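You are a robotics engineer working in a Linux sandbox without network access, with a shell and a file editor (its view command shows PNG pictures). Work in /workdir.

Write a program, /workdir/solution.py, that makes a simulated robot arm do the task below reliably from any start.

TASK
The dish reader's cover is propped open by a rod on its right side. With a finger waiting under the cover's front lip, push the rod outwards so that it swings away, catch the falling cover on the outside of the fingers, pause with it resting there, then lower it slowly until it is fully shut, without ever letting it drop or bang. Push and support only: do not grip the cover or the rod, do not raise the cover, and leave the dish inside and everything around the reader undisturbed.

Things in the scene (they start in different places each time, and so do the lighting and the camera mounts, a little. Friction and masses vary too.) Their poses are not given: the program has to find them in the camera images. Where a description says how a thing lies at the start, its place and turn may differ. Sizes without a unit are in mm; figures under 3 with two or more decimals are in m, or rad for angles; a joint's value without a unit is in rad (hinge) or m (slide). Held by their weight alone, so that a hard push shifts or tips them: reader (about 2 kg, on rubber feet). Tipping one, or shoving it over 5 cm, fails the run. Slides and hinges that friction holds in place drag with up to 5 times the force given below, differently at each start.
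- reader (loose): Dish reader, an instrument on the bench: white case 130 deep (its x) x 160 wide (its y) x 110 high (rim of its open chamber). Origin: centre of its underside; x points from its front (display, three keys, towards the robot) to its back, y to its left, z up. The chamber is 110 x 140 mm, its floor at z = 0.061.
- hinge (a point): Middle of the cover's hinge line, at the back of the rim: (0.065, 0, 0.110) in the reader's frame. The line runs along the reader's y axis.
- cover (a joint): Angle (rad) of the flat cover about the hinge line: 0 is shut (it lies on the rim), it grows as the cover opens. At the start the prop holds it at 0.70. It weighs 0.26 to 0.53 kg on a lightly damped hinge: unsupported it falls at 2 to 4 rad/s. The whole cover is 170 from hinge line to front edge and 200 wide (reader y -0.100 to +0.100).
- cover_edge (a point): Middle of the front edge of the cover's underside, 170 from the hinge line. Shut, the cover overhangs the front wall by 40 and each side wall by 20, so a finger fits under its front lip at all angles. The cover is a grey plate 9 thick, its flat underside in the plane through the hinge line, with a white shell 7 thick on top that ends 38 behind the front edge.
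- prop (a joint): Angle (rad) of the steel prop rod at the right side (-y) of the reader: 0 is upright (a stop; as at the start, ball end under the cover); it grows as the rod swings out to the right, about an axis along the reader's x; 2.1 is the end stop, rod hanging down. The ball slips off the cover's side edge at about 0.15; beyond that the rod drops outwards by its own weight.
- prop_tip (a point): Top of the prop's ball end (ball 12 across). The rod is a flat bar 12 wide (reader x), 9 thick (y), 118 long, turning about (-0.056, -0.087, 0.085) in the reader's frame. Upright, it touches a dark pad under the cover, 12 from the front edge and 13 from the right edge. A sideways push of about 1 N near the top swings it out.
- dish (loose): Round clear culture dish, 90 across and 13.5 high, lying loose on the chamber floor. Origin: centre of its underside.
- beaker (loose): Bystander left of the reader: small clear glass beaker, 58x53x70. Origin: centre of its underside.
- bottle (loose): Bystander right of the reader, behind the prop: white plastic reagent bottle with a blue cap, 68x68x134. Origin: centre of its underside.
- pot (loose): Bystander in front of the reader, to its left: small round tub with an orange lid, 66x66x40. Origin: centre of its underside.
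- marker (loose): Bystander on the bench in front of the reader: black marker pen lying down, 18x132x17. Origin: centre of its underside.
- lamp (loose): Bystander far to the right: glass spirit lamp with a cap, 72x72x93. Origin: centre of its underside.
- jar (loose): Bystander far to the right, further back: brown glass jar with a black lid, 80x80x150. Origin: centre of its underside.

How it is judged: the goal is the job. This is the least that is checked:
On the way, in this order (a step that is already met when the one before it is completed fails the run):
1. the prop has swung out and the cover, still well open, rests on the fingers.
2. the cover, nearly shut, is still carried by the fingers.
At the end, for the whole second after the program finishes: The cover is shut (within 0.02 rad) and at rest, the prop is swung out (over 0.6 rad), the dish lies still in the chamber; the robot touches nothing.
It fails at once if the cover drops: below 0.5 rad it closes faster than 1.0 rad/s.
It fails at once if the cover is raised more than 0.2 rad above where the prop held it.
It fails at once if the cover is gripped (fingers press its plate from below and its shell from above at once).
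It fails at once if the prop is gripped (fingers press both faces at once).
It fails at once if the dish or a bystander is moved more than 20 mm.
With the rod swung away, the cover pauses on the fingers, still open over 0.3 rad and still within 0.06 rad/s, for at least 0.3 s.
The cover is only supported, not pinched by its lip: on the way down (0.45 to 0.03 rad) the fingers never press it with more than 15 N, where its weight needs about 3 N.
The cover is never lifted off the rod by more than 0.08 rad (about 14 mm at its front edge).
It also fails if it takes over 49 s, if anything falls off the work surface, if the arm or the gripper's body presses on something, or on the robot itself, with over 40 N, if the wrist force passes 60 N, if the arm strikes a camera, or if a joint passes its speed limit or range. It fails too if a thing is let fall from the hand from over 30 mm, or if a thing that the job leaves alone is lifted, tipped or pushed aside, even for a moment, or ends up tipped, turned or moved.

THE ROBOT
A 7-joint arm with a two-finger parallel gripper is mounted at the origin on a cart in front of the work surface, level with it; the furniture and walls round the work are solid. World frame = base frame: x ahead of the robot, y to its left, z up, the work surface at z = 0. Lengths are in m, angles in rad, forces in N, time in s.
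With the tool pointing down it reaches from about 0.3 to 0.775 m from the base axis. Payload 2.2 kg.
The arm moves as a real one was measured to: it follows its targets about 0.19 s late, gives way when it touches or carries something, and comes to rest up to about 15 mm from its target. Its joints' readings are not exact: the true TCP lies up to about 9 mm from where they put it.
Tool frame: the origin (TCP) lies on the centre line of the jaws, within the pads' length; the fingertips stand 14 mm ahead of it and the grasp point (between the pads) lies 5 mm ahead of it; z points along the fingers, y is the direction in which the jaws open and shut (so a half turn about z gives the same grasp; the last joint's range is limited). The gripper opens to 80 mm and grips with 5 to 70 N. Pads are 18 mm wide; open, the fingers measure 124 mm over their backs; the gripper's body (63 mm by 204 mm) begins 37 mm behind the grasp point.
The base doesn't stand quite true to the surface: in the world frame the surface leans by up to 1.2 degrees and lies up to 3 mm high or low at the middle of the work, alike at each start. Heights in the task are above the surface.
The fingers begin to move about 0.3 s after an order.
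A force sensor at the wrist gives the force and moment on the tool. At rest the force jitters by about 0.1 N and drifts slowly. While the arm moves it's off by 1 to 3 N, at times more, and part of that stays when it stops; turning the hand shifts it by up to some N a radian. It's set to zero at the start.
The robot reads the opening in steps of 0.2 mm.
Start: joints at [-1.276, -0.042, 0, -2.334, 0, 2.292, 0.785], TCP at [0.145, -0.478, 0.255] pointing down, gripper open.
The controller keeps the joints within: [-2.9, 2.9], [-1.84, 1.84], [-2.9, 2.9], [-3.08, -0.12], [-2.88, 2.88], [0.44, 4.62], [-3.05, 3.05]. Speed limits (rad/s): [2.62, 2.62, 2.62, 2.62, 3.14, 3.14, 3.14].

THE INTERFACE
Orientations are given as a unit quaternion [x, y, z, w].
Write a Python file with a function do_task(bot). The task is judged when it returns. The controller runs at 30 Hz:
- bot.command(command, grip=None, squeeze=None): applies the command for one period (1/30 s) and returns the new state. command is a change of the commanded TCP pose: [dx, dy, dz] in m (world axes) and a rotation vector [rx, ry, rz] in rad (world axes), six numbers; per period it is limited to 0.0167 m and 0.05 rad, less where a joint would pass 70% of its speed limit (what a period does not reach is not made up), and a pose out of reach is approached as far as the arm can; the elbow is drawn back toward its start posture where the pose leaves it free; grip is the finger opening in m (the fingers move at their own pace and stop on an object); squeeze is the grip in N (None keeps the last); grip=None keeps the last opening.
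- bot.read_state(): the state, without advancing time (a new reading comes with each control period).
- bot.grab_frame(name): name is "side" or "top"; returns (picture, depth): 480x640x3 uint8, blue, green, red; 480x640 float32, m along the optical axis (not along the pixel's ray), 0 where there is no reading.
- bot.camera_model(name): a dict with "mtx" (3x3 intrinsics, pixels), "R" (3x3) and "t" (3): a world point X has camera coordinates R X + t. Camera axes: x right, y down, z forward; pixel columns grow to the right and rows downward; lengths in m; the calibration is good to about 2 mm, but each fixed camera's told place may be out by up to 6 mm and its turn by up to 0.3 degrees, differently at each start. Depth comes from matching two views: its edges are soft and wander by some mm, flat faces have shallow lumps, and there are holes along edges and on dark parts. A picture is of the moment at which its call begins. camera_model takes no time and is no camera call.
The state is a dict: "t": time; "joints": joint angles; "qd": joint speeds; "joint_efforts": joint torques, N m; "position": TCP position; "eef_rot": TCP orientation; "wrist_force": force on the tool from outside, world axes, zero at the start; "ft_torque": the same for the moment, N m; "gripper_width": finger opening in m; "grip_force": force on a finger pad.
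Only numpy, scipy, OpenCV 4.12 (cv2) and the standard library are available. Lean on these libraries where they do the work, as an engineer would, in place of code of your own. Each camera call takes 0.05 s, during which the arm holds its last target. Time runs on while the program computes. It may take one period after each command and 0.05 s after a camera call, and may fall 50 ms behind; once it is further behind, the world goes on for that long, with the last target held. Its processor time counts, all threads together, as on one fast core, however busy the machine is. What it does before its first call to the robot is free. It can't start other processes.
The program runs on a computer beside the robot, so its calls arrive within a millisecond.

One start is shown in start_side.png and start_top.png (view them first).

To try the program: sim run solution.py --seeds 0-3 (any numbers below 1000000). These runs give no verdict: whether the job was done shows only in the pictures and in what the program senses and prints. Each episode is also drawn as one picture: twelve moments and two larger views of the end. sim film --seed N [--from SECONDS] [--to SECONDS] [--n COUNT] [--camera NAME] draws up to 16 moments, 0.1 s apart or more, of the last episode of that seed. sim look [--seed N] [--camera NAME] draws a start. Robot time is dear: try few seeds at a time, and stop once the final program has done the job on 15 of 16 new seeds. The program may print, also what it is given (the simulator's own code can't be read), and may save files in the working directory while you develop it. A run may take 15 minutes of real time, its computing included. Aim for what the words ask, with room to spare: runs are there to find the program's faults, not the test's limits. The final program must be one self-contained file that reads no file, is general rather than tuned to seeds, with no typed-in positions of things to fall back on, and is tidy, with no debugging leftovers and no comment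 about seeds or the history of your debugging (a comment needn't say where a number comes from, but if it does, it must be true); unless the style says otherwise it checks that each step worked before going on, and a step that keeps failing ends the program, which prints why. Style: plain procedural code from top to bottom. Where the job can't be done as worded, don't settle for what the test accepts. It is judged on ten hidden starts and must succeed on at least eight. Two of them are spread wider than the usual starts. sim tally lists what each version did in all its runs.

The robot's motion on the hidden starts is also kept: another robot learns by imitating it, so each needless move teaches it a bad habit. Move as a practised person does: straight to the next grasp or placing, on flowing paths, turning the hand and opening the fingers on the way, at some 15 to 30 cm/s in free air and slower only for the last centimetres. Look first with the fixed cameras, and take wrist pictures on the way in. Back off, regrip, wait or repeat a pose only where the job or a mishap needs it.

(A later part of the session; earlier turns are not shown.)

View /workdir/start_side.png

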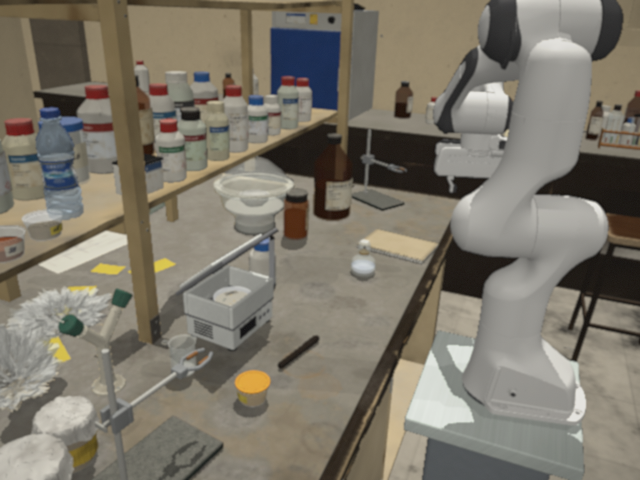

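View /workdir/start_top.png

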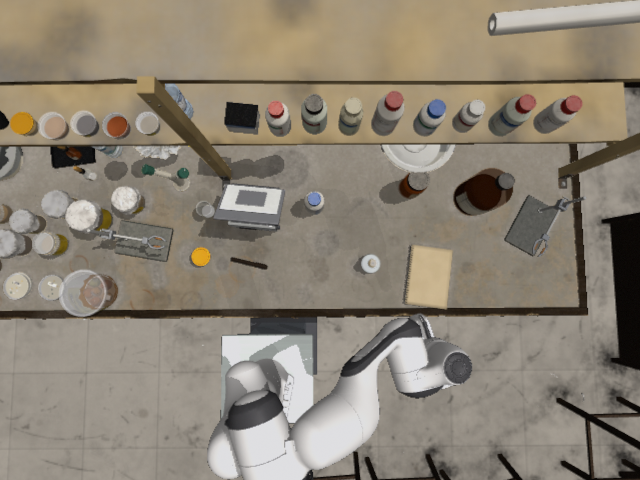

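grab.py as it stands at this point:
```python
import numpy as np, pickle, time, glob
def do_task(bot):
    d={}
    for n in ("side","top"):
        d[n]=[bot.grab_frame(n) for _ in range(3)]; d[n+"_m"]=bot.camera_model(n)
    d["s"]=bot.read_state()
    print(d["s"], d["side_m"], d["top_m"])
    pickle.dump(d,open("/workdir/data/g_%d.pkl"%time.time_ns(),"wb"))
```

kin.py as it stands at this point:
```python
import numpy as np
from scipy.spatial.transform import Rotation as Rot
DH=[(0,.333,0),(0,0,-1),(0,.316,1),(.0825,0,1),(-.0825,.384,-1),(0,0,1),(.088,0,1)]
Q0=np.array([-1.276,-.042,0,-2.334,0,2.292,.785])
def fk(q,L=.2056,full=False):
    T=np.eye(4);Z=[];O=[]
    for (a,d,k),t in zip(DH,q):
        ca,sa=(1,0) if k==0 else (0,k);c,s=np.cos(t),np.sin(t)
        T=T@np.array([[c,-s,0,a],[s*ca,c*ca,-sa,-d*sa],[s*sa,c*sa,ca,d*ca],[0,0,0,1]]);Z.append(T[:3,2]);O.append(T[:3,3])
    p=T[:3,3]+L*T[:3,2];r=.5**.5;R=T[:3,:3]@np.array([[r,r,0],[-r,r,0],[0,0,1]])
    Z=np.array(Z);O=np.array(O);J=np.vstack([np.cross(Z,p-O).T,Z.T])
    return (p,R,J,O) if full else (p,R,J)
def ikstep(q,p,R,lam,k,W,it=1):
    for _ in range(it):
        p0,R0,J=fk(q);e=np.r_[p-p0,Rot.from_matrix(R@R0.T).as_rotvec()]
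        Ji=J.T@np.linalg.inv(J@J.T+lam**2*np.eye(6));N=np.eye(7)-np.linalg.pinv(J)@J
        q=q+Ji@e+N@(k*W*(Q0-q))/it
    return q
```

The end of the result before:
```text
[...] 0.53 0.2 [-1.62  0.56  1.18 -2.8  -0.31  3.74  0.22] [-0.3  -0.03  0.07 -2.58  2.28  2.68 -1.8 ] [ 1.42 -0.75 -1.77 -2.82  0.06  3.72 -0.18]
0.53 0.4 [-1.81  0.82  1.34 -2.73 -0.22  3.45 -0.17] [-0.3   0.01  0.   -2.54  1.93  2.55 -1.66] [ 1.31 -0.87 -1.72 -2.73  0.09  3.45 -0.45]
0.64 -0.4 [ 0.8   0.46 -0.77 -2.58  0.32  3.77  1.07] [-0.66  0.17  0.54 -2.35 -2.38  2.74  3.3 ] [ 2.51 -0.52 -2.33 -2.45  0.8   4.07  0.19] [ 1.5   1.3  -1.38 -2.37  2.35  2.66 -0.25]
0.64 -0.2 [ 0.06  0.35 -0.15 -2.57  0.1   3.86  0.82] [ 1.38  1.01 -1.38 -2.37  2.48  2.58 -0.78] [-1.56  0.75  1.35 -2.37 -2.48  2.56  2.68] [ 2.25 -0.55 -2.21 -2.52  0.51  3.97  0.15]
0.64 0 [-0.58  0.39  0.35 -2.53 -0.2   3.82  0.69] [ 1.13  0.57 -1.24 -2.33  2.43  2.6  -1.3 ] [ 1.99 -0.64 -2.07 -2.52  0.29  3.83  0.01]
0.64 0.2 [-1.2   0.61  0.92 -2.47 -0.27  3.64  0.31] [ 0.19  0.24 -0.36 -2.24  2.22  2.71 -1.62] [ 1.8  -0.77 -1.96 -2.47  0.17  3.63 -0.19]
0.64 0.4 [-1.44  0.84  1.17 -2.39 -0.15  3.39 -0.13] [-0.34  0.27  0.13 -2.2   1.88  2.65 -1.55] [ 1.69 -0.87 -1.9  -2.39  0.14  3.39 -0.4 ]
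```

```bash
cd /workdir; sed -i 's/range(3)/range(1)/; /print(/d' grab.py; sim run grab.py --seeds 6-19 | tail -1
cat > per.py <<'E'
import cv2, numpy as np
from scipy import ndimage
from scipy.optimize import least_squares
from scipy.spatial.transform import Rotation as Rot
HINGE = np.array([0.065, 0.0, 0.110]); PROPPED = 0.70

def take_picture(bot):
    picture, depth = bot.grab_frame("top")
    return dict(bot.camera_model("top"), grey=cv2.cvtColor(picture, cv2.COLOR_BGR2GRAY).astype(np.float32), depth=depth)

def project(view, points):
    uvw = (points @ view["R"].T + view["t"]) @ view["mtx"].T
    return uvw[..., 1] / uvw[..., 2], uvw[..., 0] / uvw[..., 2]

def back_project(view, rows, cols):
    z = view["depth"][rows, cols]
    rays = np.stack([cols, rows, np.ones_like(rows)], -1) @ np.linalg.inv(view["mtx"]).T
    points = (rays * z[..., None] - view["t"]) @ view["R"]
    points[z == 0] = np.nan
    return points

def grid(xs, ys, zs):
    return np.stack(np.meshgrid(xs, ys, zs), -1).reshape(-1, 3) / 1000

def edge(points, along, outward):
    return np.hstack([points, np.tile(np.r_[along, outward], (len(points), 1))])

X, Y, Z = np.eye(3)
span = np.linspace
# cover frame: origin on the hinge, -x to the front edge, z out of the top
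COVER = dict(face=grid(span(-112, -22, 24), span(-72, 72, 44), 16), normal=Z, edges=np.vstack([
    edge(grid(-132, span(-80, 80, 30), 9), Y, -X),
    edge(grid(span(-120, -20, 14), 90, 12.5), X, Y), edge(grid(span(-120, -20, 14), -90, 12.5), X, -Y),
    edge(grid(span(-95, -40, 8), 45, 16), X, -Y), edge(grid(span(-95, -40, 8), -45, 16), X, Y)]))
HALVES = np.r_[span(-82, -40, 15), span(40, 82, 15)]
HAND = dict(face=grid(15, HALVES, span(-84, -60, 8)), normal=X, edges=np.vstack([
    edge(grid(13, HALVES, -33), Y, Z),
    edge(grid(0, 99, span(-62, -42, 8)), Z, Y), edge(grid(0, -99, span(-62, -42, 8)), Z, -Y)]))

def fit_model(view, model, origin, turn, reach, free_yaw, dbg=None):
    eye = -view["R"].T @ view["t"]
    for window in reach:
        points, along, outward = (turn.apply(part) for part in np.split(model["edges"], 3, axis=1))
        offsets = np.arange(-window, window, 0.0005)
        lines = origin + points[:, None] + offsets[:, None] * outward[:, None]
        profile = ndimage.map_coordinates(view["grey"], project(view, lines), order=1)
        fall = -ndimage.gaussian_filter1d(profile, 3, order=1)
        across = np.cross(along, origin + points - eye)
        across /= np.linalg.norm(across, axis=1, keepdims=True)
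        edge_miss = offsets[fall.argmax(1)] * (across * outward).sum(1)
        crisp = fall.max(1) > 1.0
        face, normal = turn.apply(model["face"]), turn.apply(model["normal"])
        seen = back_project(view, *np.rint(project(view, origin + face)).astype(int))
        face_miss = (seen - origin - face) @ normal
        valid = np.abs(face_miss) < 0.03
        directions = np.vstack([across[crisp], np.tile(normal, (valid.sum(), 1))])
        levers = np.cross(Z, np.vstack([points[crisp], 0 * face[valid]]))
        A = np.c_[directions, (directions * levers).sum(1) * free_yaw]
        miss = np.r_[edge_miss[crisp], face_miss[valid]]
        w = np.r_[np.full(crisp.sum(), 1000), np.full(valid.sum(), 250)]
        fit = least_squares(lambda x: w * (A @ x - miss), np.zeros(4), lambda x: w[:, None] * A, loss="soft_l1", max_nfev=12)
        origin, turn = origin + fit.x[:3], Rot.from_rotvec(Z * fit.x[3]) * turn
    good = np.abs(fit.fun) < 2
    if dbg is not None: dbg.update(em=edge_miss, crisp=fall.max(1), fm=face_miss)
    return origin, turn, min(good[:crisp.sum()].sum() / len(crisp), good[crisp.sum():].sum() / len(valid))

def find_reader(view, dbg=None):
    points = back_project(view, *np.mgrid[:480:2, :640:2])
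    x, y, z = np.moveaxis(points, -1, 0)
    near = (x > 0.3) & (x < 0.8) & (np.abs(y) < 0.4)
    bench = points[near & (np.abs(z) < 0.025)][::3]
    A = np.c_[bench[:, :2], np.ones(len(bench))]
    plane = least_squares(lambda c: A @ c - bench[:, 2], np.zeros(3), lambda c: A, loss="cauchy", f_scale=0.004).x
    lean = Rot.from_rotvec([plane[1], -plane[0], 0])
    height = z - plane[0] * x - plane[1] * y - plane[2]
    labels, count = ndimage.label(near & (height > 0.135) & (height < 0.24))
    for label in 1 + np.argsort(-np.bincount(labels.ravel())[1:])[:3]:
        blob = points[labels == label]
        centre = blob.mean(0)
        slope = np.linalg.lstsq(blob[:, :2] - centre[:2], blob[:, 2] - centre[2], rcond=None)[0]
        turn = lean * Rot.from_euler("ZY", [np.arctan2(-slope[1], -slope[0]), PROPPED])
        h0 = centre - turn.apply([-0.09, 0, 0.014]); t0=turn
        hinge, turn, match = fit_model(view, COVER, h0, turn, (0.016, 0.008, 0.005), True, dbg)
        if dbg is not None: dbg.update(moved=turn.inv().apply(hinge-h0), dyaw=(turn*t0.inv()).magnitude(), hz=hinge[2]-plane@[*hinge[:2],1], match=match,plane=plane)
        if match > 0.6:
            return hinge, turn * Rot.from_euler("y", -PROPPED)
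E
cat > t1.py <<'E'
from per import *
import pickle,glob,time
np.set_printoptions(precision=1,suppress=True,linewidth=200)
def mk(m,fr): return dict(m,grey=cv2.cvtColor(fr[0],cv2.COLOR_BGR2GRAY).astype(np.float32),depth=fr[1])
if __name__=="__main__":
  for f in sorted(glob.glob("data/g_*")):
    d=pickle.load(open(f,"rb"));g={};t=time.process_time();h,R=find_reader(mk(d["top_m"],d["top"][0]),g);t=time.process_time()-t
    e=g["em"]*1e3
    print((h-R.apply(HINGE))*1e3,"yaw %.2f"%R.as_euler("ZYX")[0],g["moved"]*1e3,"dyaw %.3f hz %.1f match %.2f t %.3f"%(g["dyaw"],g["hz"]*1e3,g["match"],t),np.array([x.mean() for x in np.split(e,[30,44,58,66])]),g["crisp"].min())
  for f in sorted(glob.glob("data/p_*")):
    D=pickle.load(open(f,"rb"))
    for S in D["shots"][1:]:
        g={};R=Rot.from_quat(S["s"]["eef_rot"]);t=time.process_time();o,_,mt=fit_model(mk(D["top_m"],S["top"]),HAND,S["s"]["position"],R,(.02,.008,.005),False,g);t=time.process_time()-t
        print((o-S["s"]["position"])*1e3,R.inv().apply(o-S["s"]["position"])*1e3,mt,t,np.array([x.mean() for x in np.split(g["em"]*1e3,[15,30,38])]),g["crisp"].min())
E
OMP_NUM_THREADS=1 python3 t1.py
```

```text
14 run
[632.1   6.2   5.5] yaw -0.09 [16.7  3.3  3.1] dyaw 0.029 hz 106.3 match 1.00 t 0.025 [-0.1 -0.5  0.6 -0.2 -0.2] 5.1532626
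[546.4 -41.5   0.3] yaw 0.32 [17.1  0.2  2.6] dyaw 0.005 hz 106.9 match 0.97 t 0.017 [-0.1 -0.2  0.4  0.2 -0.4] 4.964945
[626.3  18.    6.7] yaw 0.21 [15.6  0.7  2.6] dyaw 0.023 hz 108.9 match 0.95 t 0.014 [-0.  -0.6  1.  -0.4 -0.5] 4.40529
[615.8 -54.6   5.7] yaw 0.09 [17.   2.6  3.3] dyaw 0.024 hz 107.9 match 0.95 t 0.017 [-0.1  0.1  1.  -0.7 -1.2] 4.818468
Traceback (most recent call last):
  File "/workdir/t1.py", line 7, in <module>
    d=pickle.load(open(f,"rb"));g={};t=time.process_time();h,R=find_reader(mk(d["top_m"],d["top"][0]),g);t=time.process_time()-t
                                                           ^^^
TypeError: cannot unpack non-iterable NoneType object
```

```bash
cd /workdir; sed -i 's/\[-0.09, 0, 0.014\]/[-0.106, 0, 0.013]/' per.py; OMP_NUM_THREADS=1 python3 t1.py; cat > t2.py <<'E'
from t1 import *
import warnings;warnings.simplefilter("ignore")
A=[];B=[];ims=[]
xs=span(-180,12,49)
for f in sorted(glob.glob("data/g_*")):
    d=pickle.load(open(f,"rb"));v=mk(d["top_m"],d["top"][0]);h,R=find_reader(v);T=R*Rot.from_euler("y",.7)
    P=T.inv().apply(back_project(v,*np.mgrid[120:260,180:400]).reshape(-1,3)-h)*1e3
    A.append([np.nanmedian(P[(abs(P[:,0]-x)<2)&(abs(P[:,1])<75)&(abs(P[:,2])<30),2]) for x in xs])
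    B.append([ndimage.map_coordinates(v["grey"],project(v,h+T.apply(grid(x,[-80,-70,-60,60,70,80],16))),order=1).mean() for x in xs])
print(np.c_[xs,np.nanmean(A,0),np.nanstd(A,0),np.mean(B,0)])
E
python3 t2.py
```

```text
[632.1   6.2   5.5] yaw -0.09 [0.7 3.8 2.1] dyaw 0.029 hz 106.3 match 1.00 t 0.020 [-0.  -0.4  0.7 -0.1 -0.2] 4.8738627
[546.4 -41.5   0.3] yaw 0.32 [1.1 0.3 1.7] dyaw 0.005 hz 107.0 match 0.97 t 0.016 [-0.  -0.3  0.4  0.1 -0.4] 4.961972
[626.3  18.    6.7] yaw 0.21 [-0.5  1.   1.7] dyaw 0.023 hz 108.9 match 0.95 t 0.013 [-0.  -0.5  1.1 -0.3 -0.4] 4.4570184
[615.8 -54.6   5.7] yaw 0.09 [1.  2.9 2.2] dyaw 0.023 hz 107.9 match 0.94 t 0.016 [-0.   0.1  0.9 -0.9 -1.3] 4.7524576
[576.7 -31.2  -0.3] yaw 0.03 [0.8 2.4 1.9] dyaw 0.002 hz 110.5 match 0.97 t 0.013 [-0.  -0.7  1.2 -0.2 -0.8] 5.4854274
[641.8 -11.6  -3.2] yaw -0.20 [1.1 5.2 2.3] dyaw 0.029 hz 106.3 match 0.95 t 0.015 [ 0.  -0.5  1.  -0.2 -0.6] 4.8445845
[564.2   4.2   5.6] yaw 0.06 [-0.1  2.6  1.7] dyaw 0.025 hz 107.2 match 0.99 t 0.012 [-0.  -0.9  1.4  0.1 -0.7] 4.579787
[492.1 173.    1. ] yaw 0.60 [4.6 7.3 0.8] dyaw 0.057 hz 105.8 match 0.97 t 0.016 [ 0.  -0.3  0.7  0.  -1.3] 3.5920222
[ 592.  -122.     5.6] yaw 0.14 [-0.2  1.3  1.3] dyaw 0.010 hz 109.6 match 0.97 t 0.014 [-0.  -1.1  1.2  0.3 -0.5] 2.9729977
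[514.3  92.7  -0.2] yaw -0.25 [-3.2  5.1  1.6] dyaw 0.028 hz 110.2 match 0.99 t 0.015 [-0.  -0.1  0.5 -0.1 -0.7] 6.1061263
[ 562.4 -190.7   -9.9] yaw -0.45 [2.5 6.5 1.4] dyaw 0.023 hz 106.8 match 0.95 t 0.015 [-0.   0.1 -0.2  0.6 -0.3] 3.93513
[ 638.4 -117.4   -5.7] yaw -0.08 [4.9 1.1 1.2] dyaw 0.021 hz 106.3 match 0.95 t 0.015 [-0.   0.1 -0.   0.2 -0.3] 1.9505614
[594.  -33.1   0.2] yaw -0.54 [0.2 4.6 1. ] dyaw 0.003 hz 106.9 match 0.99 t 0.014 [-0.  -0.3  0.9 -0.5 -0.4] 5.1973286
[627.1   8.9   4.9] yaw 0.19 [-0.6  0.5  1.8] dyaw 0.000 hz 109.5 match 0.97 t 0.014 [-0.  -0.4  0.6  0.1 -0.3] 4.064335
[552.8   9.7   4.2] yaw 0.47 [-1.3 -1.2  0.8] dyaw 0.001 hz 108.8 match 0.97 t 0.013 [-0.  -0.4  0.5 -0.2  0.3] 4.5432777
[504.5  38.1   2.3] yaw 0.03 [-1.4  4.9  1.7] dyaw 0.032 hz 110.4 match 0.98 t 0.014 [-0.1 -0.3  0.6 -0.1 -0.6] 5.6528015
[570.9 -89.2  -1.5] yaw -0.77 [-1.7  2.4  1.9] dyaw 0.006 hz 108.8 match 1.00 t 0.014 [ 0.  -0.1  0.4  0.2 -0.4] 4.699493
[631.2 -80.3  -1.8] yaw 0.02 [-0.   1.9  1.6] dyaw 0.005 hz 110.6 match 0.98 t 0.013 [-0.  -0.2  0.6  0.3 -1.1] 4.65507
[546.9 -29.   -5.5] yaw -0.14 [-3.3  5.2  0.8] dyaw 0.058 hz 107.9 match 0.98 t 0.014 [-0.  -0.3  0.6  0.1 -0.8] 4.763126
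[607.8 -49.3  -4.1] yaw -0.16 [-2.   0.7  1.6] dyaw 0.007 hz 111.6 match 0.97 t 0.013 [-0.  -0.3  0.5  0.  -0.2] 3.7884557
[ 1.5  1.  -2.6] [-1.  -0.7  2.9] 0.9833333333333333 0.00981803300000006 [ 0.7 -0.9 -0.6  1.2] 3.873185
[ 1.3  0.7 -1.1] [ 0.  -0.6  1.8] 0.9916666666666667 0.008236163000000074 [ 0.6 -0.6 -0.4  0.8] 3.7046719
[ 1.7  0.5 -1.3] [ 0.1 -0.4  2.2] 0.9782608695652174 0.008263043000000025 [ 0.9 -1.1 -1.1  1.1] 4.0684104
[ 1.7  0.3 -0.5] [ 0.7 -0.1  1.7] 0.9347826086956522 0.008174333000000034 [ 0.4 -1.1 -0.9  0.6] 0.4272766
[0.1 1.1 4.2] [ 3.3 -1.3 -2.6] 0.9782608695652174 0.007955902999999931 [-0.  -0.1 -0.9  0.7] 0.8148811
[-6.3  6.1  1.5] [-2.9 -5.4 -6.5] 0.9875 0.009322242999999952 [ 0.7 -0.9  0.2 -0. ] 4.9415884
[-6.   6.3  0.2] [-3.8 -5.6 -5.5] 1.0 0.008084363000000039 [ 0.9 -1.1 -0.2  0.1] 4.6699295
[-6.2  6.   1.6] [-2.7 -5.3 -6.5] 1.0 0.007822872999999952 [ 0.8 -1.   0.1 -0. ] 4.6043453
[-5.3  6.2 -1.5] [-4.7 -5.6 -4. ] 0.8913043478260869 0.007941933000000012 [-0.  -0.3 -0.2  0.4] 0.30047658
[-6.3  6.2  1.9] [-2.6 -5.4 -6.7] 0.8478260869565217 0.008088132999999997 [ 0.6 -0.6 -0.1  0.2] 0.16400048
[[-180.     nan    nan  125.5]
 [-176.     5.2    0.   114.6]
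 [-172.     6.6    2.6  108.4]
 [-168.     6.     1.1  108.1]
 [-164.     5.7    1.1  108.1]
 [-160.     6.7    1.4  108.2]
 [-156.     7.5    0.9  108.1]
 [-152.     7.8    1.4  108.1]
 [-148.     7.9    1.2  107.8]
 [-144.     8.2    1.2  108.9]
 [-140.     9.3    1.3  159. ]
 [-136.    11.1    1.6  213.2]
 [-132.    12.8    1.6  213.1]
 [-128.    14.2    1.2  205.5]
 [-124.    15.1    1.   203.9]
 [-120.    15.5    1.   203.7]
 [-116.    15.4    1.   203.1]
 [-112.    15.8    0.9  202.3]
 [-108.    16.     0.9  201.9]
 [-104.    16.4    0.9  201.5]
 [-100.    16.4    0.9  200.6]
 [ -96.    16.3    0.7  199.8]
 [ -92.    16.4    0.7  199.4]
 [ -88.    16.4    0.7  199.3]
 [ -84.    16.4    0.7  199.4]
 [ -80.    16.4    0.6  199.5]
 [ -76.    16.3    0.7  199.4]
 [ -72.    16.4    0.8  199.4]
 [ -68.    16.3    0.7  199.4]
 [ -64.    16.5    0.7  199.3]
 [ -60.    16.5    0.7  199.3]
 [ -56.    16.5    0.8  199.3]
 [ -52.    16.6    0.6  199.2]
 [ -48.    16.5    0.7  199.1]
 [ -44.    16.3    0.7  198.9]
 [ -40.    15.8    1.   198.8]
 [ -36.    16.     0.7  198.7]
 [ -32.    15.7    1.   198.8]
 [ -28.    14.9    1.   198.8]
 [ -24.    14.1    1.2  198.8]
 [ -20.    12.8    1.4  183.6]
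 [ -16.    11.6    1.4  139.5]
 [ -12.     9.3    1.7  107.4]
 [  -8.     7.3    1.3  105. ]
 [  -4.     5.6    1.9  119.7]
 [   0.     3.2    1.7  127.9]
 [   4.     0.5    1.8  130.6]
 [   8.    -2.     1.4  130.8]
 [  12.    -4.3    1.6  131. ]]
```

```bash
cd /workdir; cat > v2.py <<'E'
import numpy as np,pickle,glob,cv2
F=sorted(glob.glob("data/g_*"));ims=[]
for i in (7,8,9,10,11,12,14,15,16):
    d=pickle.load(open(F[i],"rb"));ims.append(cv2.resize(d["top"][0][0][120:340,130:430],None,fx=2,fy=2,interpolation=cv2.INTER_CUBIC))
cv2.imwrite("a.png",np.vstack([np.hstack(ims[i:i+3]) for i in (0,3,6)]))
E
python3 v2.py
```

View /workdir/a.png

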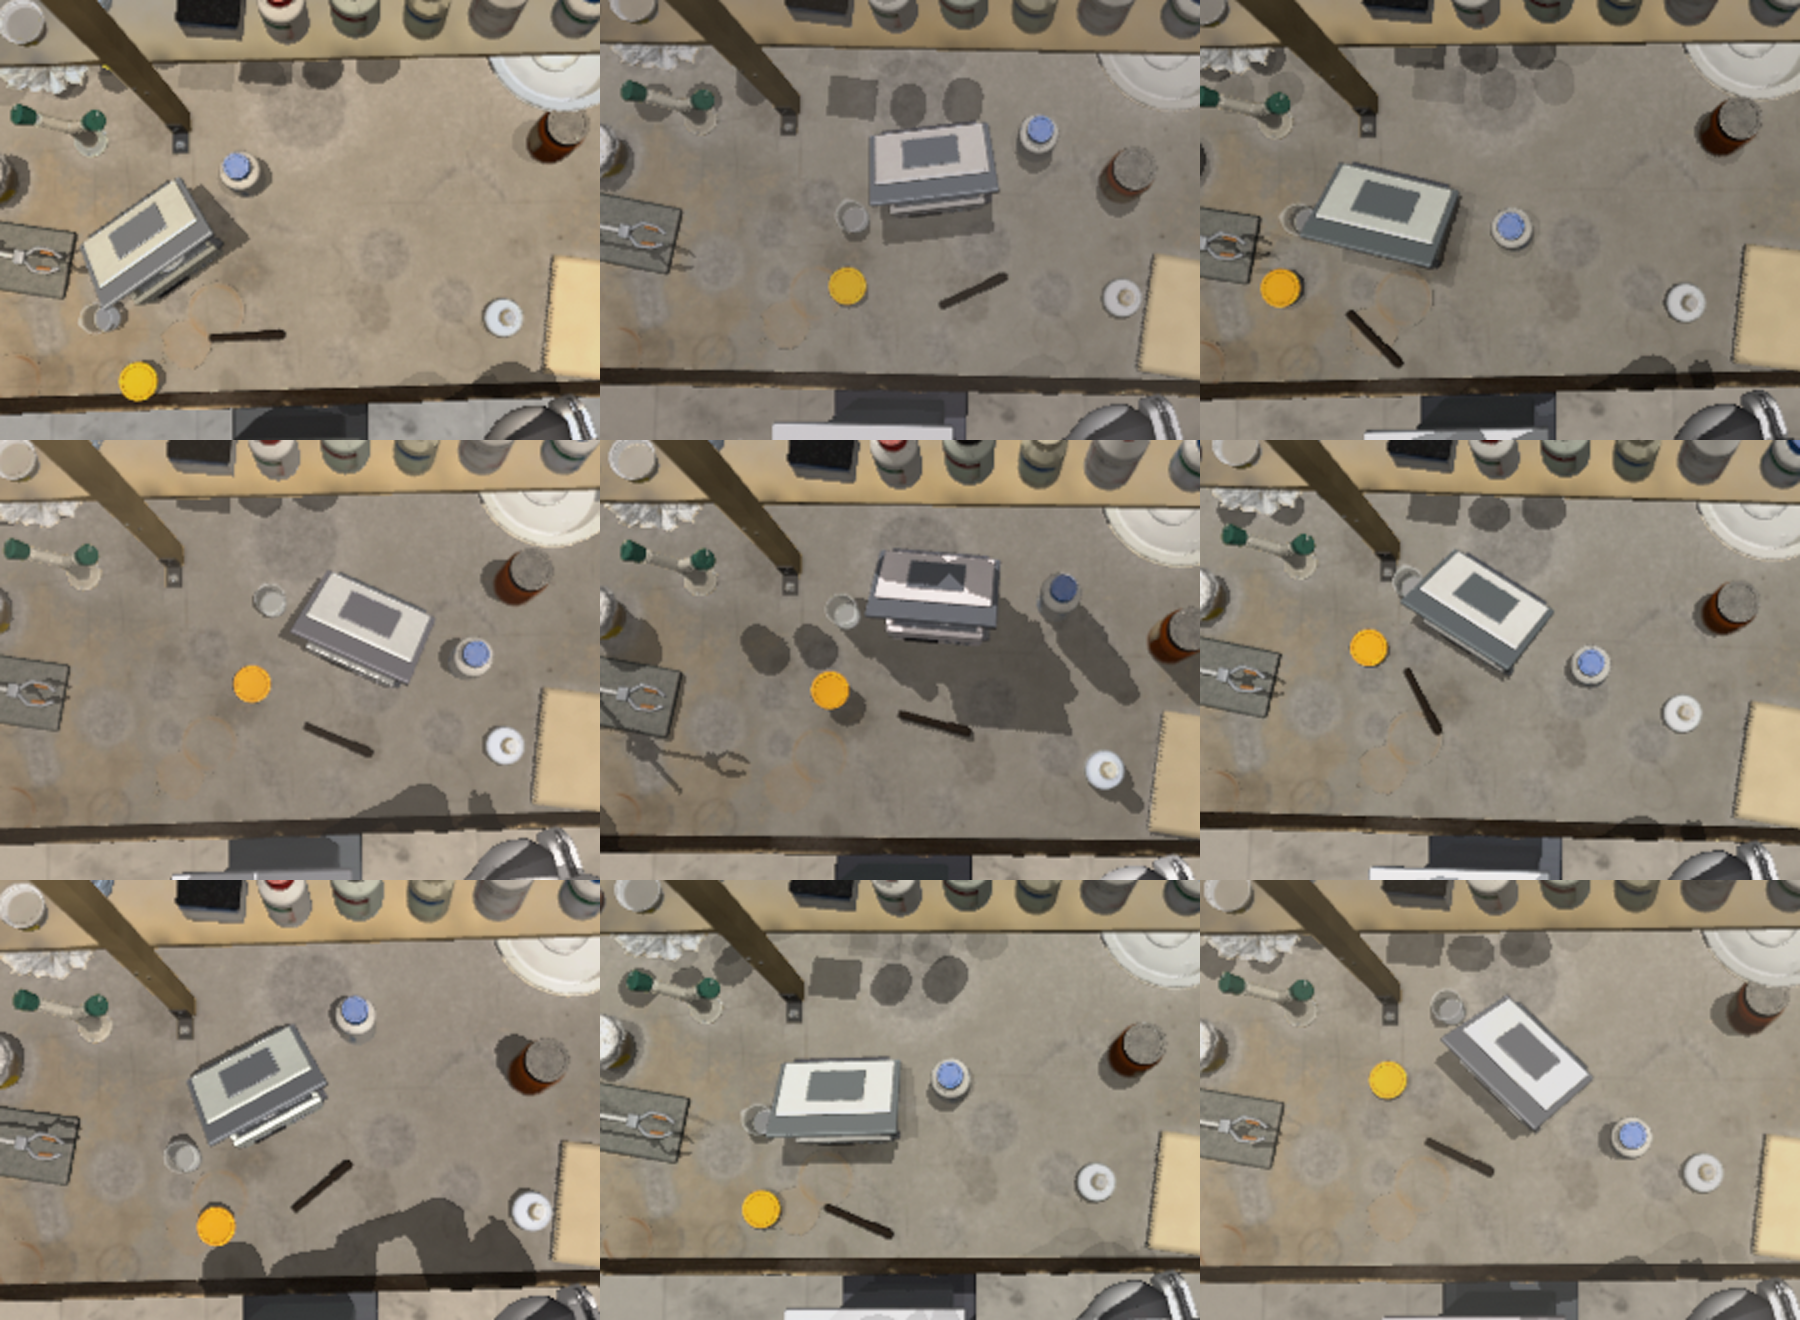

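```bash
cd /workdir; cat > an9.py <<'E'
from kin import *
import itertools,sys
from multiprocessing import Pool
np.set_printoptions(precision=2,suppress=True,linewidth=190)
def hand(yaw,ph): return (Rot.from_euler("ZYX",[yaw,ph-np.pi/2,np.pi])).as_matrix()
ss=lambda t:(lambda t:t*t*(3-2*t))(np.clip(t,0,1))
W=np.array([0,.032,.025,.03,.064,.059,0])
LO=np.array([-2.9,-1.84,-2.9,-3.08,-2.88,.44,-3.05]);HI=np.array([2.9,1.84,2.9,-.12,2.88,4.62,3.05])
def sup(a,ph):
    e=np.array([.065-.17*np.cos(a),-.058,.11+.17*np.sin(a)]);ax=np.array([np.cos(ph),0,-np.sin(ph)]);n=np.array([np.sin(ph),0,np.cos(ph)])
    return e+ax*.010-n*(.009+.024*max(0,np.tan(a-ph)))
HP=np.array([[x,y,z] for x in(-.015,.015) for y in np.linspace(-.1,.1,11) for z in(-.032,-.09)]+[[x,y,.014] for x in(-.009,.009) for y in (-.015,.015)])
CP=np.array([[.065-s*np.cos(.7)+h*np.sin(.7),y,.11+s*np.sin(.7)+h*np.cos(.7)] for s in np.linspace(.05,.17,9) for y in np.linspace(-.1,.1,21) for h in(0,.009)]+[[-.062,-.087,z] for z in np.linspace(.09,.2,12)])
def trial(r,az,rel,seed,p1,p2):
    yaw=az+rel;Rr=Rot.from_euler("z",yaw);o=r*np.array([np.cos(az),np.sin(az),0]);g=o+Rr.apply(sup(.67,p1));f=Rr.apply([1,0,0]);st=g-.045*f
    a=np.arctan2(st[1],st[0]);q=np.array(seed,float);q[0]+=a
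    ps,Rs,_=fk(q);rv=Rot.from_matrix(hand(yaw,p1)@Rs.T).as_rotvec()
    for u in np.r_[np.linspace(0,1,30),np.ones(10)]: q=ikstep(q,ps+(st-ps)*u,Rot.from_rotvec(rv*u).as_matrix()@Rs,.02,3,W)
    qs=q;q=Q0.copy();Q=[];cl=1;P=[]
    for t in np.arange(0,5.5,.1):
        p,R,_=fk(Q0+(qs-Q0)*ss(t/3.2));p=p+.045*f*ss((t-2.9)/1.5)
        q=ikstep(q,p,R,.018,3,W,2);Q.append(q);P.append(p)
        if t<3: cl=min(cl,np.linalg.norm((Rr.inv().apply(HP@R.T+p-o))[:,None]-CP,axis=2).min())
    qa=q;dev=abs(Q[32]-qs).max()
    for u in np.linspace(0,1,40):
        ph=p1+(p2-p1)*u;p=o+Rr.apply(sup(.67-.72*u,ph));R=hand(yaw,ph);q=ikstep(q,p,R,.018,3,W,2);Q.append(q)
    for u in np.linspace(0,1,8): q=ikstep(q,p-R[:,2]*.04*u,R,.018,3,W,2);Q.append(q)
    Q=np.array(Q);m=np.minimum(Q-LO,HI-Q).min(0);P=np.array(P)
    return "m %5.2f(j%d) v %.1f dev %.2f cl %3.0f len %.2f zmax %.2f"%(m.min(),m.argmin()+1,abs(np.diff(Q,axis=0)).max()*10,dev,cl*1e3,np.linalg.norm(np.diff(P,axis=0),axis=1).sum(),P[:,2].max())+str(qa)
U=[0,.3,0,-2.6,0,3.95,.785];F=[0,0,0,-2.4,2.3,2.6,-1.7]
def job(a): return "%s  "%(a,)+trial(*a,U,.55,.7)+" | "+trial(*a,F,.55,.55)
if __name__=="__main__":
    print("\n".join(Pool(4).map(job,list(itertools.product((.48,.52,.58,.66),(-.3,.3),(-.75,-.45,-.2,0.,.2,.45,.7))))))
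E
OMP_NUM_THREADS=1 python3 an9.py
```

```text
(0.48, -0.3, -0.75)  m  0.02(j4) v 4.5 dev 1.21 cl   2 len 0.67 zmax 0.25[ 1.79  0.99 -1.47 -3.03  0.24  3.29  2.05] | m -1.77(j5) v 2.2 dev 0.30 cl   4 len 0.70 zmax 0.31[ 0.37 -0.29 -0.44 -2.88  4.47  2.22 -3.  ]
(0.48, -0.3, -0.45)  m -0.05(j4) v 5.2 dev 0.36 cl   3 len 0.58 zmax 0.25[ 1.13  0.43 -1.08 -3.05  0.55  4.01  1.23] | m -0.12(j4) v 1.8 dev 2.25 cl  16 len 0.79 zmax 0.35[-1.74 -0.85  1.71 -3.09  0.03  3.89  1.85]
(0.48, -0.3, -0.2)  m -0.07(j4) v 3.0 dev 0.02 cl   3 len 0.52 zmax 0.25[-0.17  0.22 -0.15 -3.04  0.16  4.27  0.84] | m -0.41(j5) v 2.3 dev 0.02 cl   2 len 0.59 zmax 0.30[-1.47 -1.1   1.61 -2.88  2.73  2.54 -0.81]
(0.48, -0.3, 0.0)  m -0.03(j4) v 1.0 dev 0.13 cl  10 len 0.48 zmax 0.25[-0.86  0.23  0.28 -3.01 -0.23  4.23  0.69] | m -0.02(j5) v 1.4 dev 0.13 cl   2 len 0.48 zmax 0.26[-1.24 -0.35  0.89 -2.83  2.73  2.59 -1.81]
(0.48, -0.3, 0.2)  m  0.04(j4) v 2.0 dev 0.37 cl  29 len 0.47 zmax 0.25[-1.77  0.42  0.99 -2.95 -0.48  4.    0.39] | m  0.16(j4) v 1.2 dev 0.06 cl  15 len 0.43 zmax 0.25[-0.79 -0.2   0.29 -2.78  2.41  2.57 -1.88]
(0.48, -0.3, 0.45)  m  0.13(j4) v 2.5 dev 0.95 cl  36 len 0.49 zmax 0.25[-2.25  0.91  1.37 -2.89 -0.26  3.51 -0.28] | m  0.28(j4) v 1.2 dev 0.06 cl  35 len 0.39 zmax 0.25[-0.6  -0.11 -0.01 -2.71  1.99  2.45 -1.77]
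(0.48, -0.3, 0.7)  m  0.31(j4) v 2.2 dev 1.55 cl  36 len 0.53 zmax 0.25[-2.29  1.03  1.43 -2.75 -0.1   3.13 -0.59] | m  0.43(j4) v 1.2 dev 0.15 cl  39 len 0.39 zmax 0.25[-0.72 -0.01  0.03 -2.59  1.65  2.28 -1.69]
(0.48, 0.3, -0.75)  m  0.01(j4) v 5.3 dev 1.23 cl   2 len 0.92 zmax 0.25[ 2.39  0.99 -1.47 -3.03  0.24  3.29  2.05] | m -1.78(j5) v 2.2 dev 0.44 cl   4 len 0.94 zmax 0.31[ 0.9  -0.28 -0.37 -2.88  4.48  2.24 -2.99]
(0.48, 0.3, -0.45)  m -0.05(j4) v 6.7 dev 0.52 cl   4 len 0.82 zmax 0.25[ 1.86  0.55 -1.22 -3.07  0.43  3.96  1.4 ] | m -0.12(j4) v 1.7 dev 2.24 cl   2 len 0.96 zmax 0.35[-1.14 -0.85  1.71 -3.09  0.03  3.89  1.85]
(0.48, 0.3, -0.2)  m -0.07(j4) v 4.4 dev 0.05 cl   4 len 0.77 zmax 0.25[ 0.42  0.22 -0.13 -3.04  0.16  4.27  0.84] | m -0.41(j5) v 2.1 dev 0.12 cl   1 len 0.81 zmax 0.30[-0.87 -1.11  1.61 -2.88  2.73  2.54 -0.81]
(0.48, 0.3, 0.0)  m -0.04(j4) v 1.6 dev 0.18 cl  19 len 0.74 zmax 0.25[-0.28  0.24  0.3  -3.01 -0.23  4.23  0.68] | m -0.02(j5) v 1.3 dev 0.02 cl   8 len 0.72 zmax 0.26[-0.71 -0.39  0.98 -2.83  2.71  2.57 -1.75]
(0.48, 0.3, 0.2)  m  0.04(j4) v 1.2 dev 0.39 cl  35 len 0.73 zmax 0.25[-1.19  0.43  1.01 -2.95 -0.47  4.    0.38] | m  0.16(j4) v 1.2 dev 0.08 cl  31 len 0.68 zmax 0.25[-0.24 -0.2   0.34 -2.78  2.41  2.56 -1.87]
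(0.48, 0.3, 0.45)  m  0.13(j4) v 2.0 dev 0.93 cl  40 len 0.74 zmax 0.25[-1.65  0.91  1.37 -2.89 -0.26  3.51 -0.28] | m  0.28(j4) v 1.2 dev 0.23 cl  38 len 0.66 zmax 0.25[-0.06 -0.11  0.05 -2.71  1.99  2.44 -1.77]
(0.48, 0.3, 0.7)  m  0.31(j4) v 2.0 dev 1.53 cl  42 len 0.81 zmax 0.25[-1.69  1.03  1.43 -2.75 -0.1   3.13 -0.59] | m  0.43(j4) v 1.2 dev 0.32 cl  43 len 0.66 zmax 0.25[-0.2  -0.01  0.1  -2.59  1.65  2.28 -1.69]
(0.52, -0.3, -0.75)  m  0.12(j4) v 4.2 dev 1.27 cl   2 len 0.66 zmax 0.25[ 1.62  0.99 -1.44 -2.92  0.21  3.31  2.02] | m -1.72(j5) v 2.1 dev 0.30 cl   3 len 0.67 zmax 0.30[ 0.1  -0.15 -0.21 -2.75  4.47  2.32 -2.98]
(0.52, -0.3, -0.45)  m  0.05(j4) v 5.1 dev 0.58 cl   2 len 0.57 zmax 0.25[ 1.17  0.59 -1.2  -2.96  0.36  3.9   1.42] | m  0.02(j2) v 3.2 dev 1.42 cl   7 len 0.68 zmax 0.37[-1.44 -1.55  1.85 -2.75  2.37  2.63  0.13]
(0.52, -0.3, -0.2)  m  0.04(j4) v 2.6 dev 0.02 cl   4 len 0.52 zmax 0.25[-0.13  0.25 -0.18 -2.93  0.17  4.19  0.84] | m -0.28(j5) v 1.8 dev 0.09 cl   4 len 0.55 zmax 0.29[-1.61 -1.13  1.65 -2.76  2.7   2.53 -0.78]
(0.52, -0.3, 0.0)  m  0.07(j4) v 0.9 dev 0.12 cl   8 len 0.49 zmax 0.25[-0.8   0.27  0.26 -2.9  -0.2   4.16  0.7 ] | m -0.05(j5) v 1.4 dev 0.10 cl   7 len 0.47 zmax 0.25[-1.07 -0.15  0.66 -2.68  2.83  2.67 -2.05]
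(0.52, -0.3, 0.2)  m  0.15(j4) v 1.7 dev 0.38 cl  31 len 0.48 zmax 0.25[-1.66  0.46  0.96 -2.84 -0.42  3.95  0.39] | m  0.27(j4) v 1.3 dev 0.01 cl  23 len 0.44 zmax 0.25[-0.7  -0.08  0.22 -2.65  2.44  2.61 -1.92]
(0.52, -0.3, 0.45)  m  0.23(j4) v 2.0 dev 0.94 cl  37 len 0.50 zmax 0.25[-2.1   0.9   1.32 -2.77 -0.25  3.51 -0.23] | m  0.39(j4) v 1.2 dev 0.12 cl  36 len 0.41 zmax 0.25[-0.62 -0.01  0.05 -2.59  2.    2.47 -1.75]
(0.52, -0.3, 0.7)  m  0.41(j4) v 2.0 dev 1.60 cl  36 len 0.56 zmax 0.25[-2.15  1.03  1.39 -2.63 -0.07  3.14 -0.58] | m  0.54(j4) v 1.2 dev 0.18 cl  39 len 0.41 zmax 0.25[-0.82  0.08  0.17 -2.48  1.65  2.32 -1.66]
(0.52, 0.3, -0.75)  m  0.12(j4) v 4.7 dev 1.29 cl   2 len 0.93 zmax 0.25[ 2.22  0.99 -1.44 -2.92  0.21  3.31  2.02] | m -1.73(j5) v 2.1 dev 0.45 cl   3 len 0.93 zmax 0.30[ 0.64 -0.15 -0.14 -2.75  4.48  2.33 -2.98]
(0.52, 0.3, -0.45)  m  0.04(j4) v 6.3 dev 0.73 cl   4 len 0.83 zmax 0.25[ 1.79  0.62 -1.23 -2.96  0.32  3.89  1.47] | m  0.02(j2) v 2.9 dev 1.46 cl   5 len 0.92 zmax 0.37[-0.84 -1.55  1.85 -2.75  2.37  2.63  0.13]
(0.52, 0.3, -0.2)  m  0.04(j4) v 3.6 dev 0.01 cl   5 len 0.79 zmax 0.25[ 0.47  0.25 -0.17 -2.93  0.17  4.19  0.84] | m -0.28(j5) v 1.7 dev 0.22 cl   4 len 0.80 zmax 0.29[-1.01 -1.14  1.65 -2.77  2.69  2.52 -0.77]
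(0.52, 0.3, 0.0)  m  0.07(j4) v 1.5 dev 0.14 cl  23 len 0.77 zmax 0.25[-0.21  0.27  0.27 -2.9  -0.2   4.16  0.7 ] | m -0.05(j5) v 1.3 dev 0.07 cl  15 len 0.74 zmax 0.25[-0.64 -0.17  0.85 -2.68  2.8   2.66 -2.  ]
(0.52, 0.3, 0.2)  m  0.15(j4) v 1.1 dev 0.38 cl  36 len 0.75 zmax 0.25[-1.06  0.47  0.96 -2.84 -0.42  3.95  0.39] | m  0.27(j4) v 1.2 dev 0.17 cl  33 len 0.71 zmax 0.25[-0.17 -0.08  0.29 -2.65  2.44  2.61 -1.91]
(0.52, 0.3, 0.45)  m  0.24(j4) v 1.8 dev 0.92 cl  41 len 0.77 zmax 0.25[-1.5   0.9   1.32 -2.77 -0.25  3.51 -0.23] | m  0.39(j4) v 1.2 dev 0.29 cl  39 len 0.69 zmax 0.25[-0.09 -0.01  0.12 -2.59  2.    2.47 -1.75]
(0.52, 0.3, 0.7)  m  0.42(j4) v 1.9 dev 1.58 cl  42 len 0.86 zmax 0.25[-1.55  1.03  1.39 -2.63 -0.08  3.14 -0.57] | m  0.54(j4) v 1.1 dev 0.35 cl  44 len 0.69 zmax 0.25[-0.3   0.08  0.25 -2.48  1.65  2.32 -1.66]
(0.58, -0.3, -0.75)  m  0.29(j4) v 3.4 dev 1.36 cl   4 len 0.65 zmax 0.25[ 1.42  0.99 -1.38 -2.74  0.17  3.31  2.  ] | m -1.68(j5) v 2.1 dev 0.27 cl   3 len 0.66 zmax 0.30[-0.23  0.01  0.09 -2.57  4.47  2.37 -3.01]
(0.58, -0.3, -0.45)  m  0.20(j4) v 3.9 dev 0.59 cl   3 len 0.57 zmax 0.25[ 1.02  0.64 -1.13 -2.78  0.32  3.82  1.41] | m -1.10(j5) v 1.9 dev 0.18 cl   1 len 0.57 zmax 0.27[-0.51 -0.02  0.21 -2.58  3.94  2.61 -2.83]
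(0.58, -0.3, -0.2)  m  0.20(j4) v 2.7 dev 0.07 cl   2 len 0.53 zmax 0.25[-0.07  0.32 -0.23 -2.76  0.17  4.07  0.85] | m -0.51(j5) v 1.6 dev 0.08 cl   4 len 0.52 zmax 0.26[-0.61  0.01  0.22 -2.52  3.39  2.73 -2.52]
(0.58, -0.3, 0.0)  m  0.23(j4) v 0.9 dev 0.10 cl  21 len 0.51 zmax 0.25[-0.73  0.33  0.24 -2.72 -0.16  4.05  0.71] | m -0.06(j5) v 1.4 dev 0.10 cl  14 len 0.49 zmax 0.25[-0.48  0.04  0.06 -2.48  2.9   2.74 -2.19]
(0.58, -0.3, 0.2)  m  0.31(j4) v 1.4 dev 0.35 cl  34 len 0.50 zmax 0.25[-1.49  0.52  0.88 -2.67 -0.35  3.87  0.4 ] | m  0.30(j5) v 1.3 dev 0.16 cl  30 len 0.46 zmax 0.25[-0.47  0.07  0.01 -2.46  2.45  2.66 -1.91]
(0.58, -0.3, 0.45)  m  0.39(j4) v 1.5 dev 0.81 cl  39 len 0.55 zmax 0.25[-1.9   0.91  1.26 -2.59 -0.22  3.48 -0.19] | m  0.57(j4) v 1.2 dev 0.21 cl  37 len 0.44 zmax 0.25[-0.65  0.13  0.12 -2.41  2.    2.52 -1.71]
(0.58, -0.3, 0.7)  m  0.59(j4) v 1.8 dev 1.70 cl  36 len 0.61 zmax 0.25[-1.95  1.04  1.34 -2.45 -0.02  3.12 -0.57] | m  0.71(j4) v 1.1 dev 0.22 cl  41 len 0.44 zmax 0.25[-0.99  0.23  0.4  -2.3   1.61  2.41 -1.6 ]
(0.58, 0.3, -0.75)  m  0.29(j4) v 4.0 dev 1.38 cl   1 len 0.95 zmax 0.25[ 2.02  0.99 -1.38 -2.74  0.17  3.31  2.  ] | m -1.68(j5) v 2.1 dev 0.44 cl   4 len 0.95 zmax 0.30[ 0.3   0.01  0.16 -2.57  4.47  2.37 -3.01]
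(0.58, 0.3, -0.45)  m  0.19(j4) v 4.8 dev 0.64 cl   2 len 0.86 zmax 0.25[ 1.62  0.64 -1.14 -2.78  0.31  3.82  1.42] | m -1.09(j5) v 1.9 dev 0.40 cl   5 len 0.86 zmax 0.27[-0.02 -0.02  0.31 -2.58  3.94  2.61 -2.83]
(0.58, 0.3, -0.2)  m  0.20(j4) v 3.8 dev 0.08 cl   1 len 0.82 zmax 0.25[ 0.53  0.32 -0.24 -2.76  0.17  4.07  0.85] | m -0.51(j5) v 1.6 dev 0.30 cl   7 len 0.82 zmax 0.26[-0.12  0.01  0.33 -2.52  3.39  2.73 -2.53]
(0.58, 0.3, 0.0)  m  0.23(j4) v 1.6 dev 0.11 cl  28 len 0.81 zmax 0.25[-0.13  0.33  0.25 -2.72 -0.16  4.05  0.71] | m -0.06(j5) v 1.4 dev 0.29 cl  23 len 0.79 zmax 0.25[ 0.05  0.04  0.14 -2.48  2.9   2.74 -2.2 ]
(0.58, 0.3, 0.2)  m  0.31(j4) v 0.9 dev 0.34 cl  37 len 0.80 zmax 0.25[-0.89  0.52  0.88 -2.67 -0.35  3.87  0.4 ] | m  0.30(j5) v 1.3 dev 0.33 cl  35 len 0.76 zmax 0.25[ 0.07  0.07  0.08 -2.46  2.45  2.67 -1.92]
(0.58, 0.3, 0.45)  m  0.40(j4) v 1.3 dev 0.79 cl  43 len 0.82 zmax 0.25[-1.3   0.91  1.26 -2.59 -0.22  3.48 -0.19] | m  0.57(j4) v 1.2 dev 0.38 cl  41 len 0.74 zmax 0.25[-0.12  0.13  0.19 -2.41  2.    2.53 -1.72]
(0.58, 0.3, 0.7)  m  0.59(j4) v 1.7 dev 1.68 cl  42 len 0.93 zmax 0.25[-1.35  1.04  1.34 -2.45 -0.03  3.12 -0.57] | m  0.71(j4) v 1.1 dev 0.41 cl  46 len 0.75 zmax 0.25[-0.48  0.24  0.5  -2.3   1.6   2.43 -1.61]
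(0.66, -0.3, -0.75)  m  0.53(j4) v 2.7 dev 1.53 cl   2 len 0.68 zmax 0.25[ 1.19  1.02 -1.31 -2.49  0.11  3.25  2.01] | m -1.65(j5) v 2.1 dev 0.20 cl   2 len 0.68 zmax 0.30[-0.91  0.26  0.77 -2.34  4.44  2.26 -3.13]
(0.66, -0.3, -0.45)  m  0.43(j4) v 2.8 dev 0.50 cl   6 len 0.59 zmax 0.25[ 0.83  0.71 -1.04 -2.53  0.28  3.7   1.4 ] | m -1.15(j5) v 1.9 dev 0.31 cl   5 len 0.59 zmax 0.27[-0.31  0.18 -0.01 -2.32  4.    2.65 -2.92]
(0.66, -0.3, -0.2)  m  0.43(j4) v 2.1 dev 0.10 cl  13 len 0.56 zmax 0.25[-0.03  0.43 -0.29 -2.51  0.16  3.93  0.88] | m -0.56(j5) v 1.6 dev 0.43 cl  11 len 0.56 zmax 0.26[ 0.67  0.41 -1.   -2.22  3.11  2.85 -1.93]
(0.66, -0.3, 0.0)  m  0.47(j4) v 0.8 dev 0.07 cl  30 len 0.54 zmax 0.25[-0.66  0.44  0.22 -2.48 -0.13  3.91  0.71] | m -0.02(j5) v 1.4 dev 0.42 cl  25 len 0.53 zmax 0.25[ 0.38  0.32 -0.75 -2.23  2.74  2.75 -1.82]
(0.66, -0.3, 0.2)  m  0.53(j4) v 1.0 dev 0.25 cl  36 len 0.54 zmax 0.25[-1.3   0.62  0.79 -2.42 -0.29  3.76  0.39] | m  0.31(j5) v 1.2 dev 0.35 cl  35 len 0.51 zmax 0.25[-0.17  0.27 -0.25 -2.21  2.39  2.7  -1.77]
(0.66, -0.3, 0.45)  m  0.63(j4) v 1.1 dev 0.45 cl  41 len 0.61 zmax 0.25[-1.67  0.95  1.17 -2.34 -0.16  3.41 -0.19] | m  0.75(j4) v 1.1 dev 0.31 cl  39 len 0.50 zmax 0.25[-0.71  0.32  0.24 -2.14  1.94  2.62 -1.63]
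(0.66, -0.3, 0.7)  m  0.68(j2) v 1.6 dev 1.90 cl  35 len 0.70 zmax 0.28[-1.71  1.05  1.25 -2.18  0.07  3.06 -0.6 ] | m  0.62(j2) v 1.1 dev 0.31 cl  42 len 0.50 zmax 0.25[-1.34  0.57  0.89 -2.06  1.31  2.71 -1.44]
(0.66, 0.3, -0.75)  m  0.53(j4) v 3.2 dev 1.54 cl   4 len 1.01 zmax 0.25[ 1.79  1.02 -1.31 -2.49  0.11  3.25  2.01] | m -1.64(j5) v 2.1 dev 0.38 cl   4 len 0.99 zmax 0.30[-0.53  0.34  1.   -2.34  4.4   2.17 -3.16]
(0.66, 0.3, -0.45)  m  0.42(j4) v 3.4 dev 0.56 cl   3 len 0.90 zmax 0.25[ 1.44  0.71 -1.04 -2.53  0.28  3.7   1.41] | m -1.15(j5) v 1.9 dev 0.48 cl   4 len 0.91 zmax 0.27[ 0.21  0.18  0.07 -2.33  4.01  2.64 -2.93]
(0.66, 0.3, -0.2)  m  0.43(j4) v 2.9 dev 0.12 cl  21 len 0.88 zmax 0.25[ 0.58  0.43 -0.29 -2.51  0.16  3.93  0.88] | m -0.58(j5) v 1.6 dev 0.58 cl  18 len 0.88 zmax 0.26[ 1.08  0.32 -0.83 -2.22  3.22  2.84 -2.14]
(0.66, 0.3, 0.0)  m  0.47(j4) v 1.3 dev 0.07 cl  33 len 0.87 zmax 0.25[-0.06  0.44  0.22 -2.48 -0.13  3.91  0.71] | m -0.04(j5) v 1.4 dev 0.55 cl  31 len 0.85 zmax 0.25[ 0.92  0.3  -0.69 -2.23  2.75  2.76 -1.86]
(0.66, 0.3, 0.2)  m  0.53(j4) v 0.7 dev 0.24 cl  40 len 0.86 zmax 0.25[-0.7   0.62  0.79 -2.42 -0.29  3.76  0.39] | m  0.31(j5) v 1.2 dev 0.48 cl  37 len 0.83 zmax 0.25[ 0.39  0.26 -0.21 -2.2   2.39  2.7  -1.78]
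(0.66, 0.3, 0.45)  m  0.63(j4) v 1.0 dev 0.41 cl  45 len 0.88 zmax 0.25[-1.07  0.95  1.17 -2.34 -0.16  3.41 -0.19] | m  0.75(j4) v 1.1 dev 0.48 cl  44 len 0.82 zmax 0.25[-0.16  0.32  0.3  -2.14  1.93  2.64 -1.64]
(0.66, 0.3, 0.7)  m  0.68(j2) v 1.7 dev 1.88 cl  41 len 1.04 zmax 0.28[-1.11  1.05  1.25 -2.18  0.06  3.06 -0.6 ] | m  0.59(j2) v 1.0 dev 0.55 cl  49 len 0.83 zmax 0.25[-0.97  0.79  1.17 -2.1   0.95  2.92 -1.26]
```

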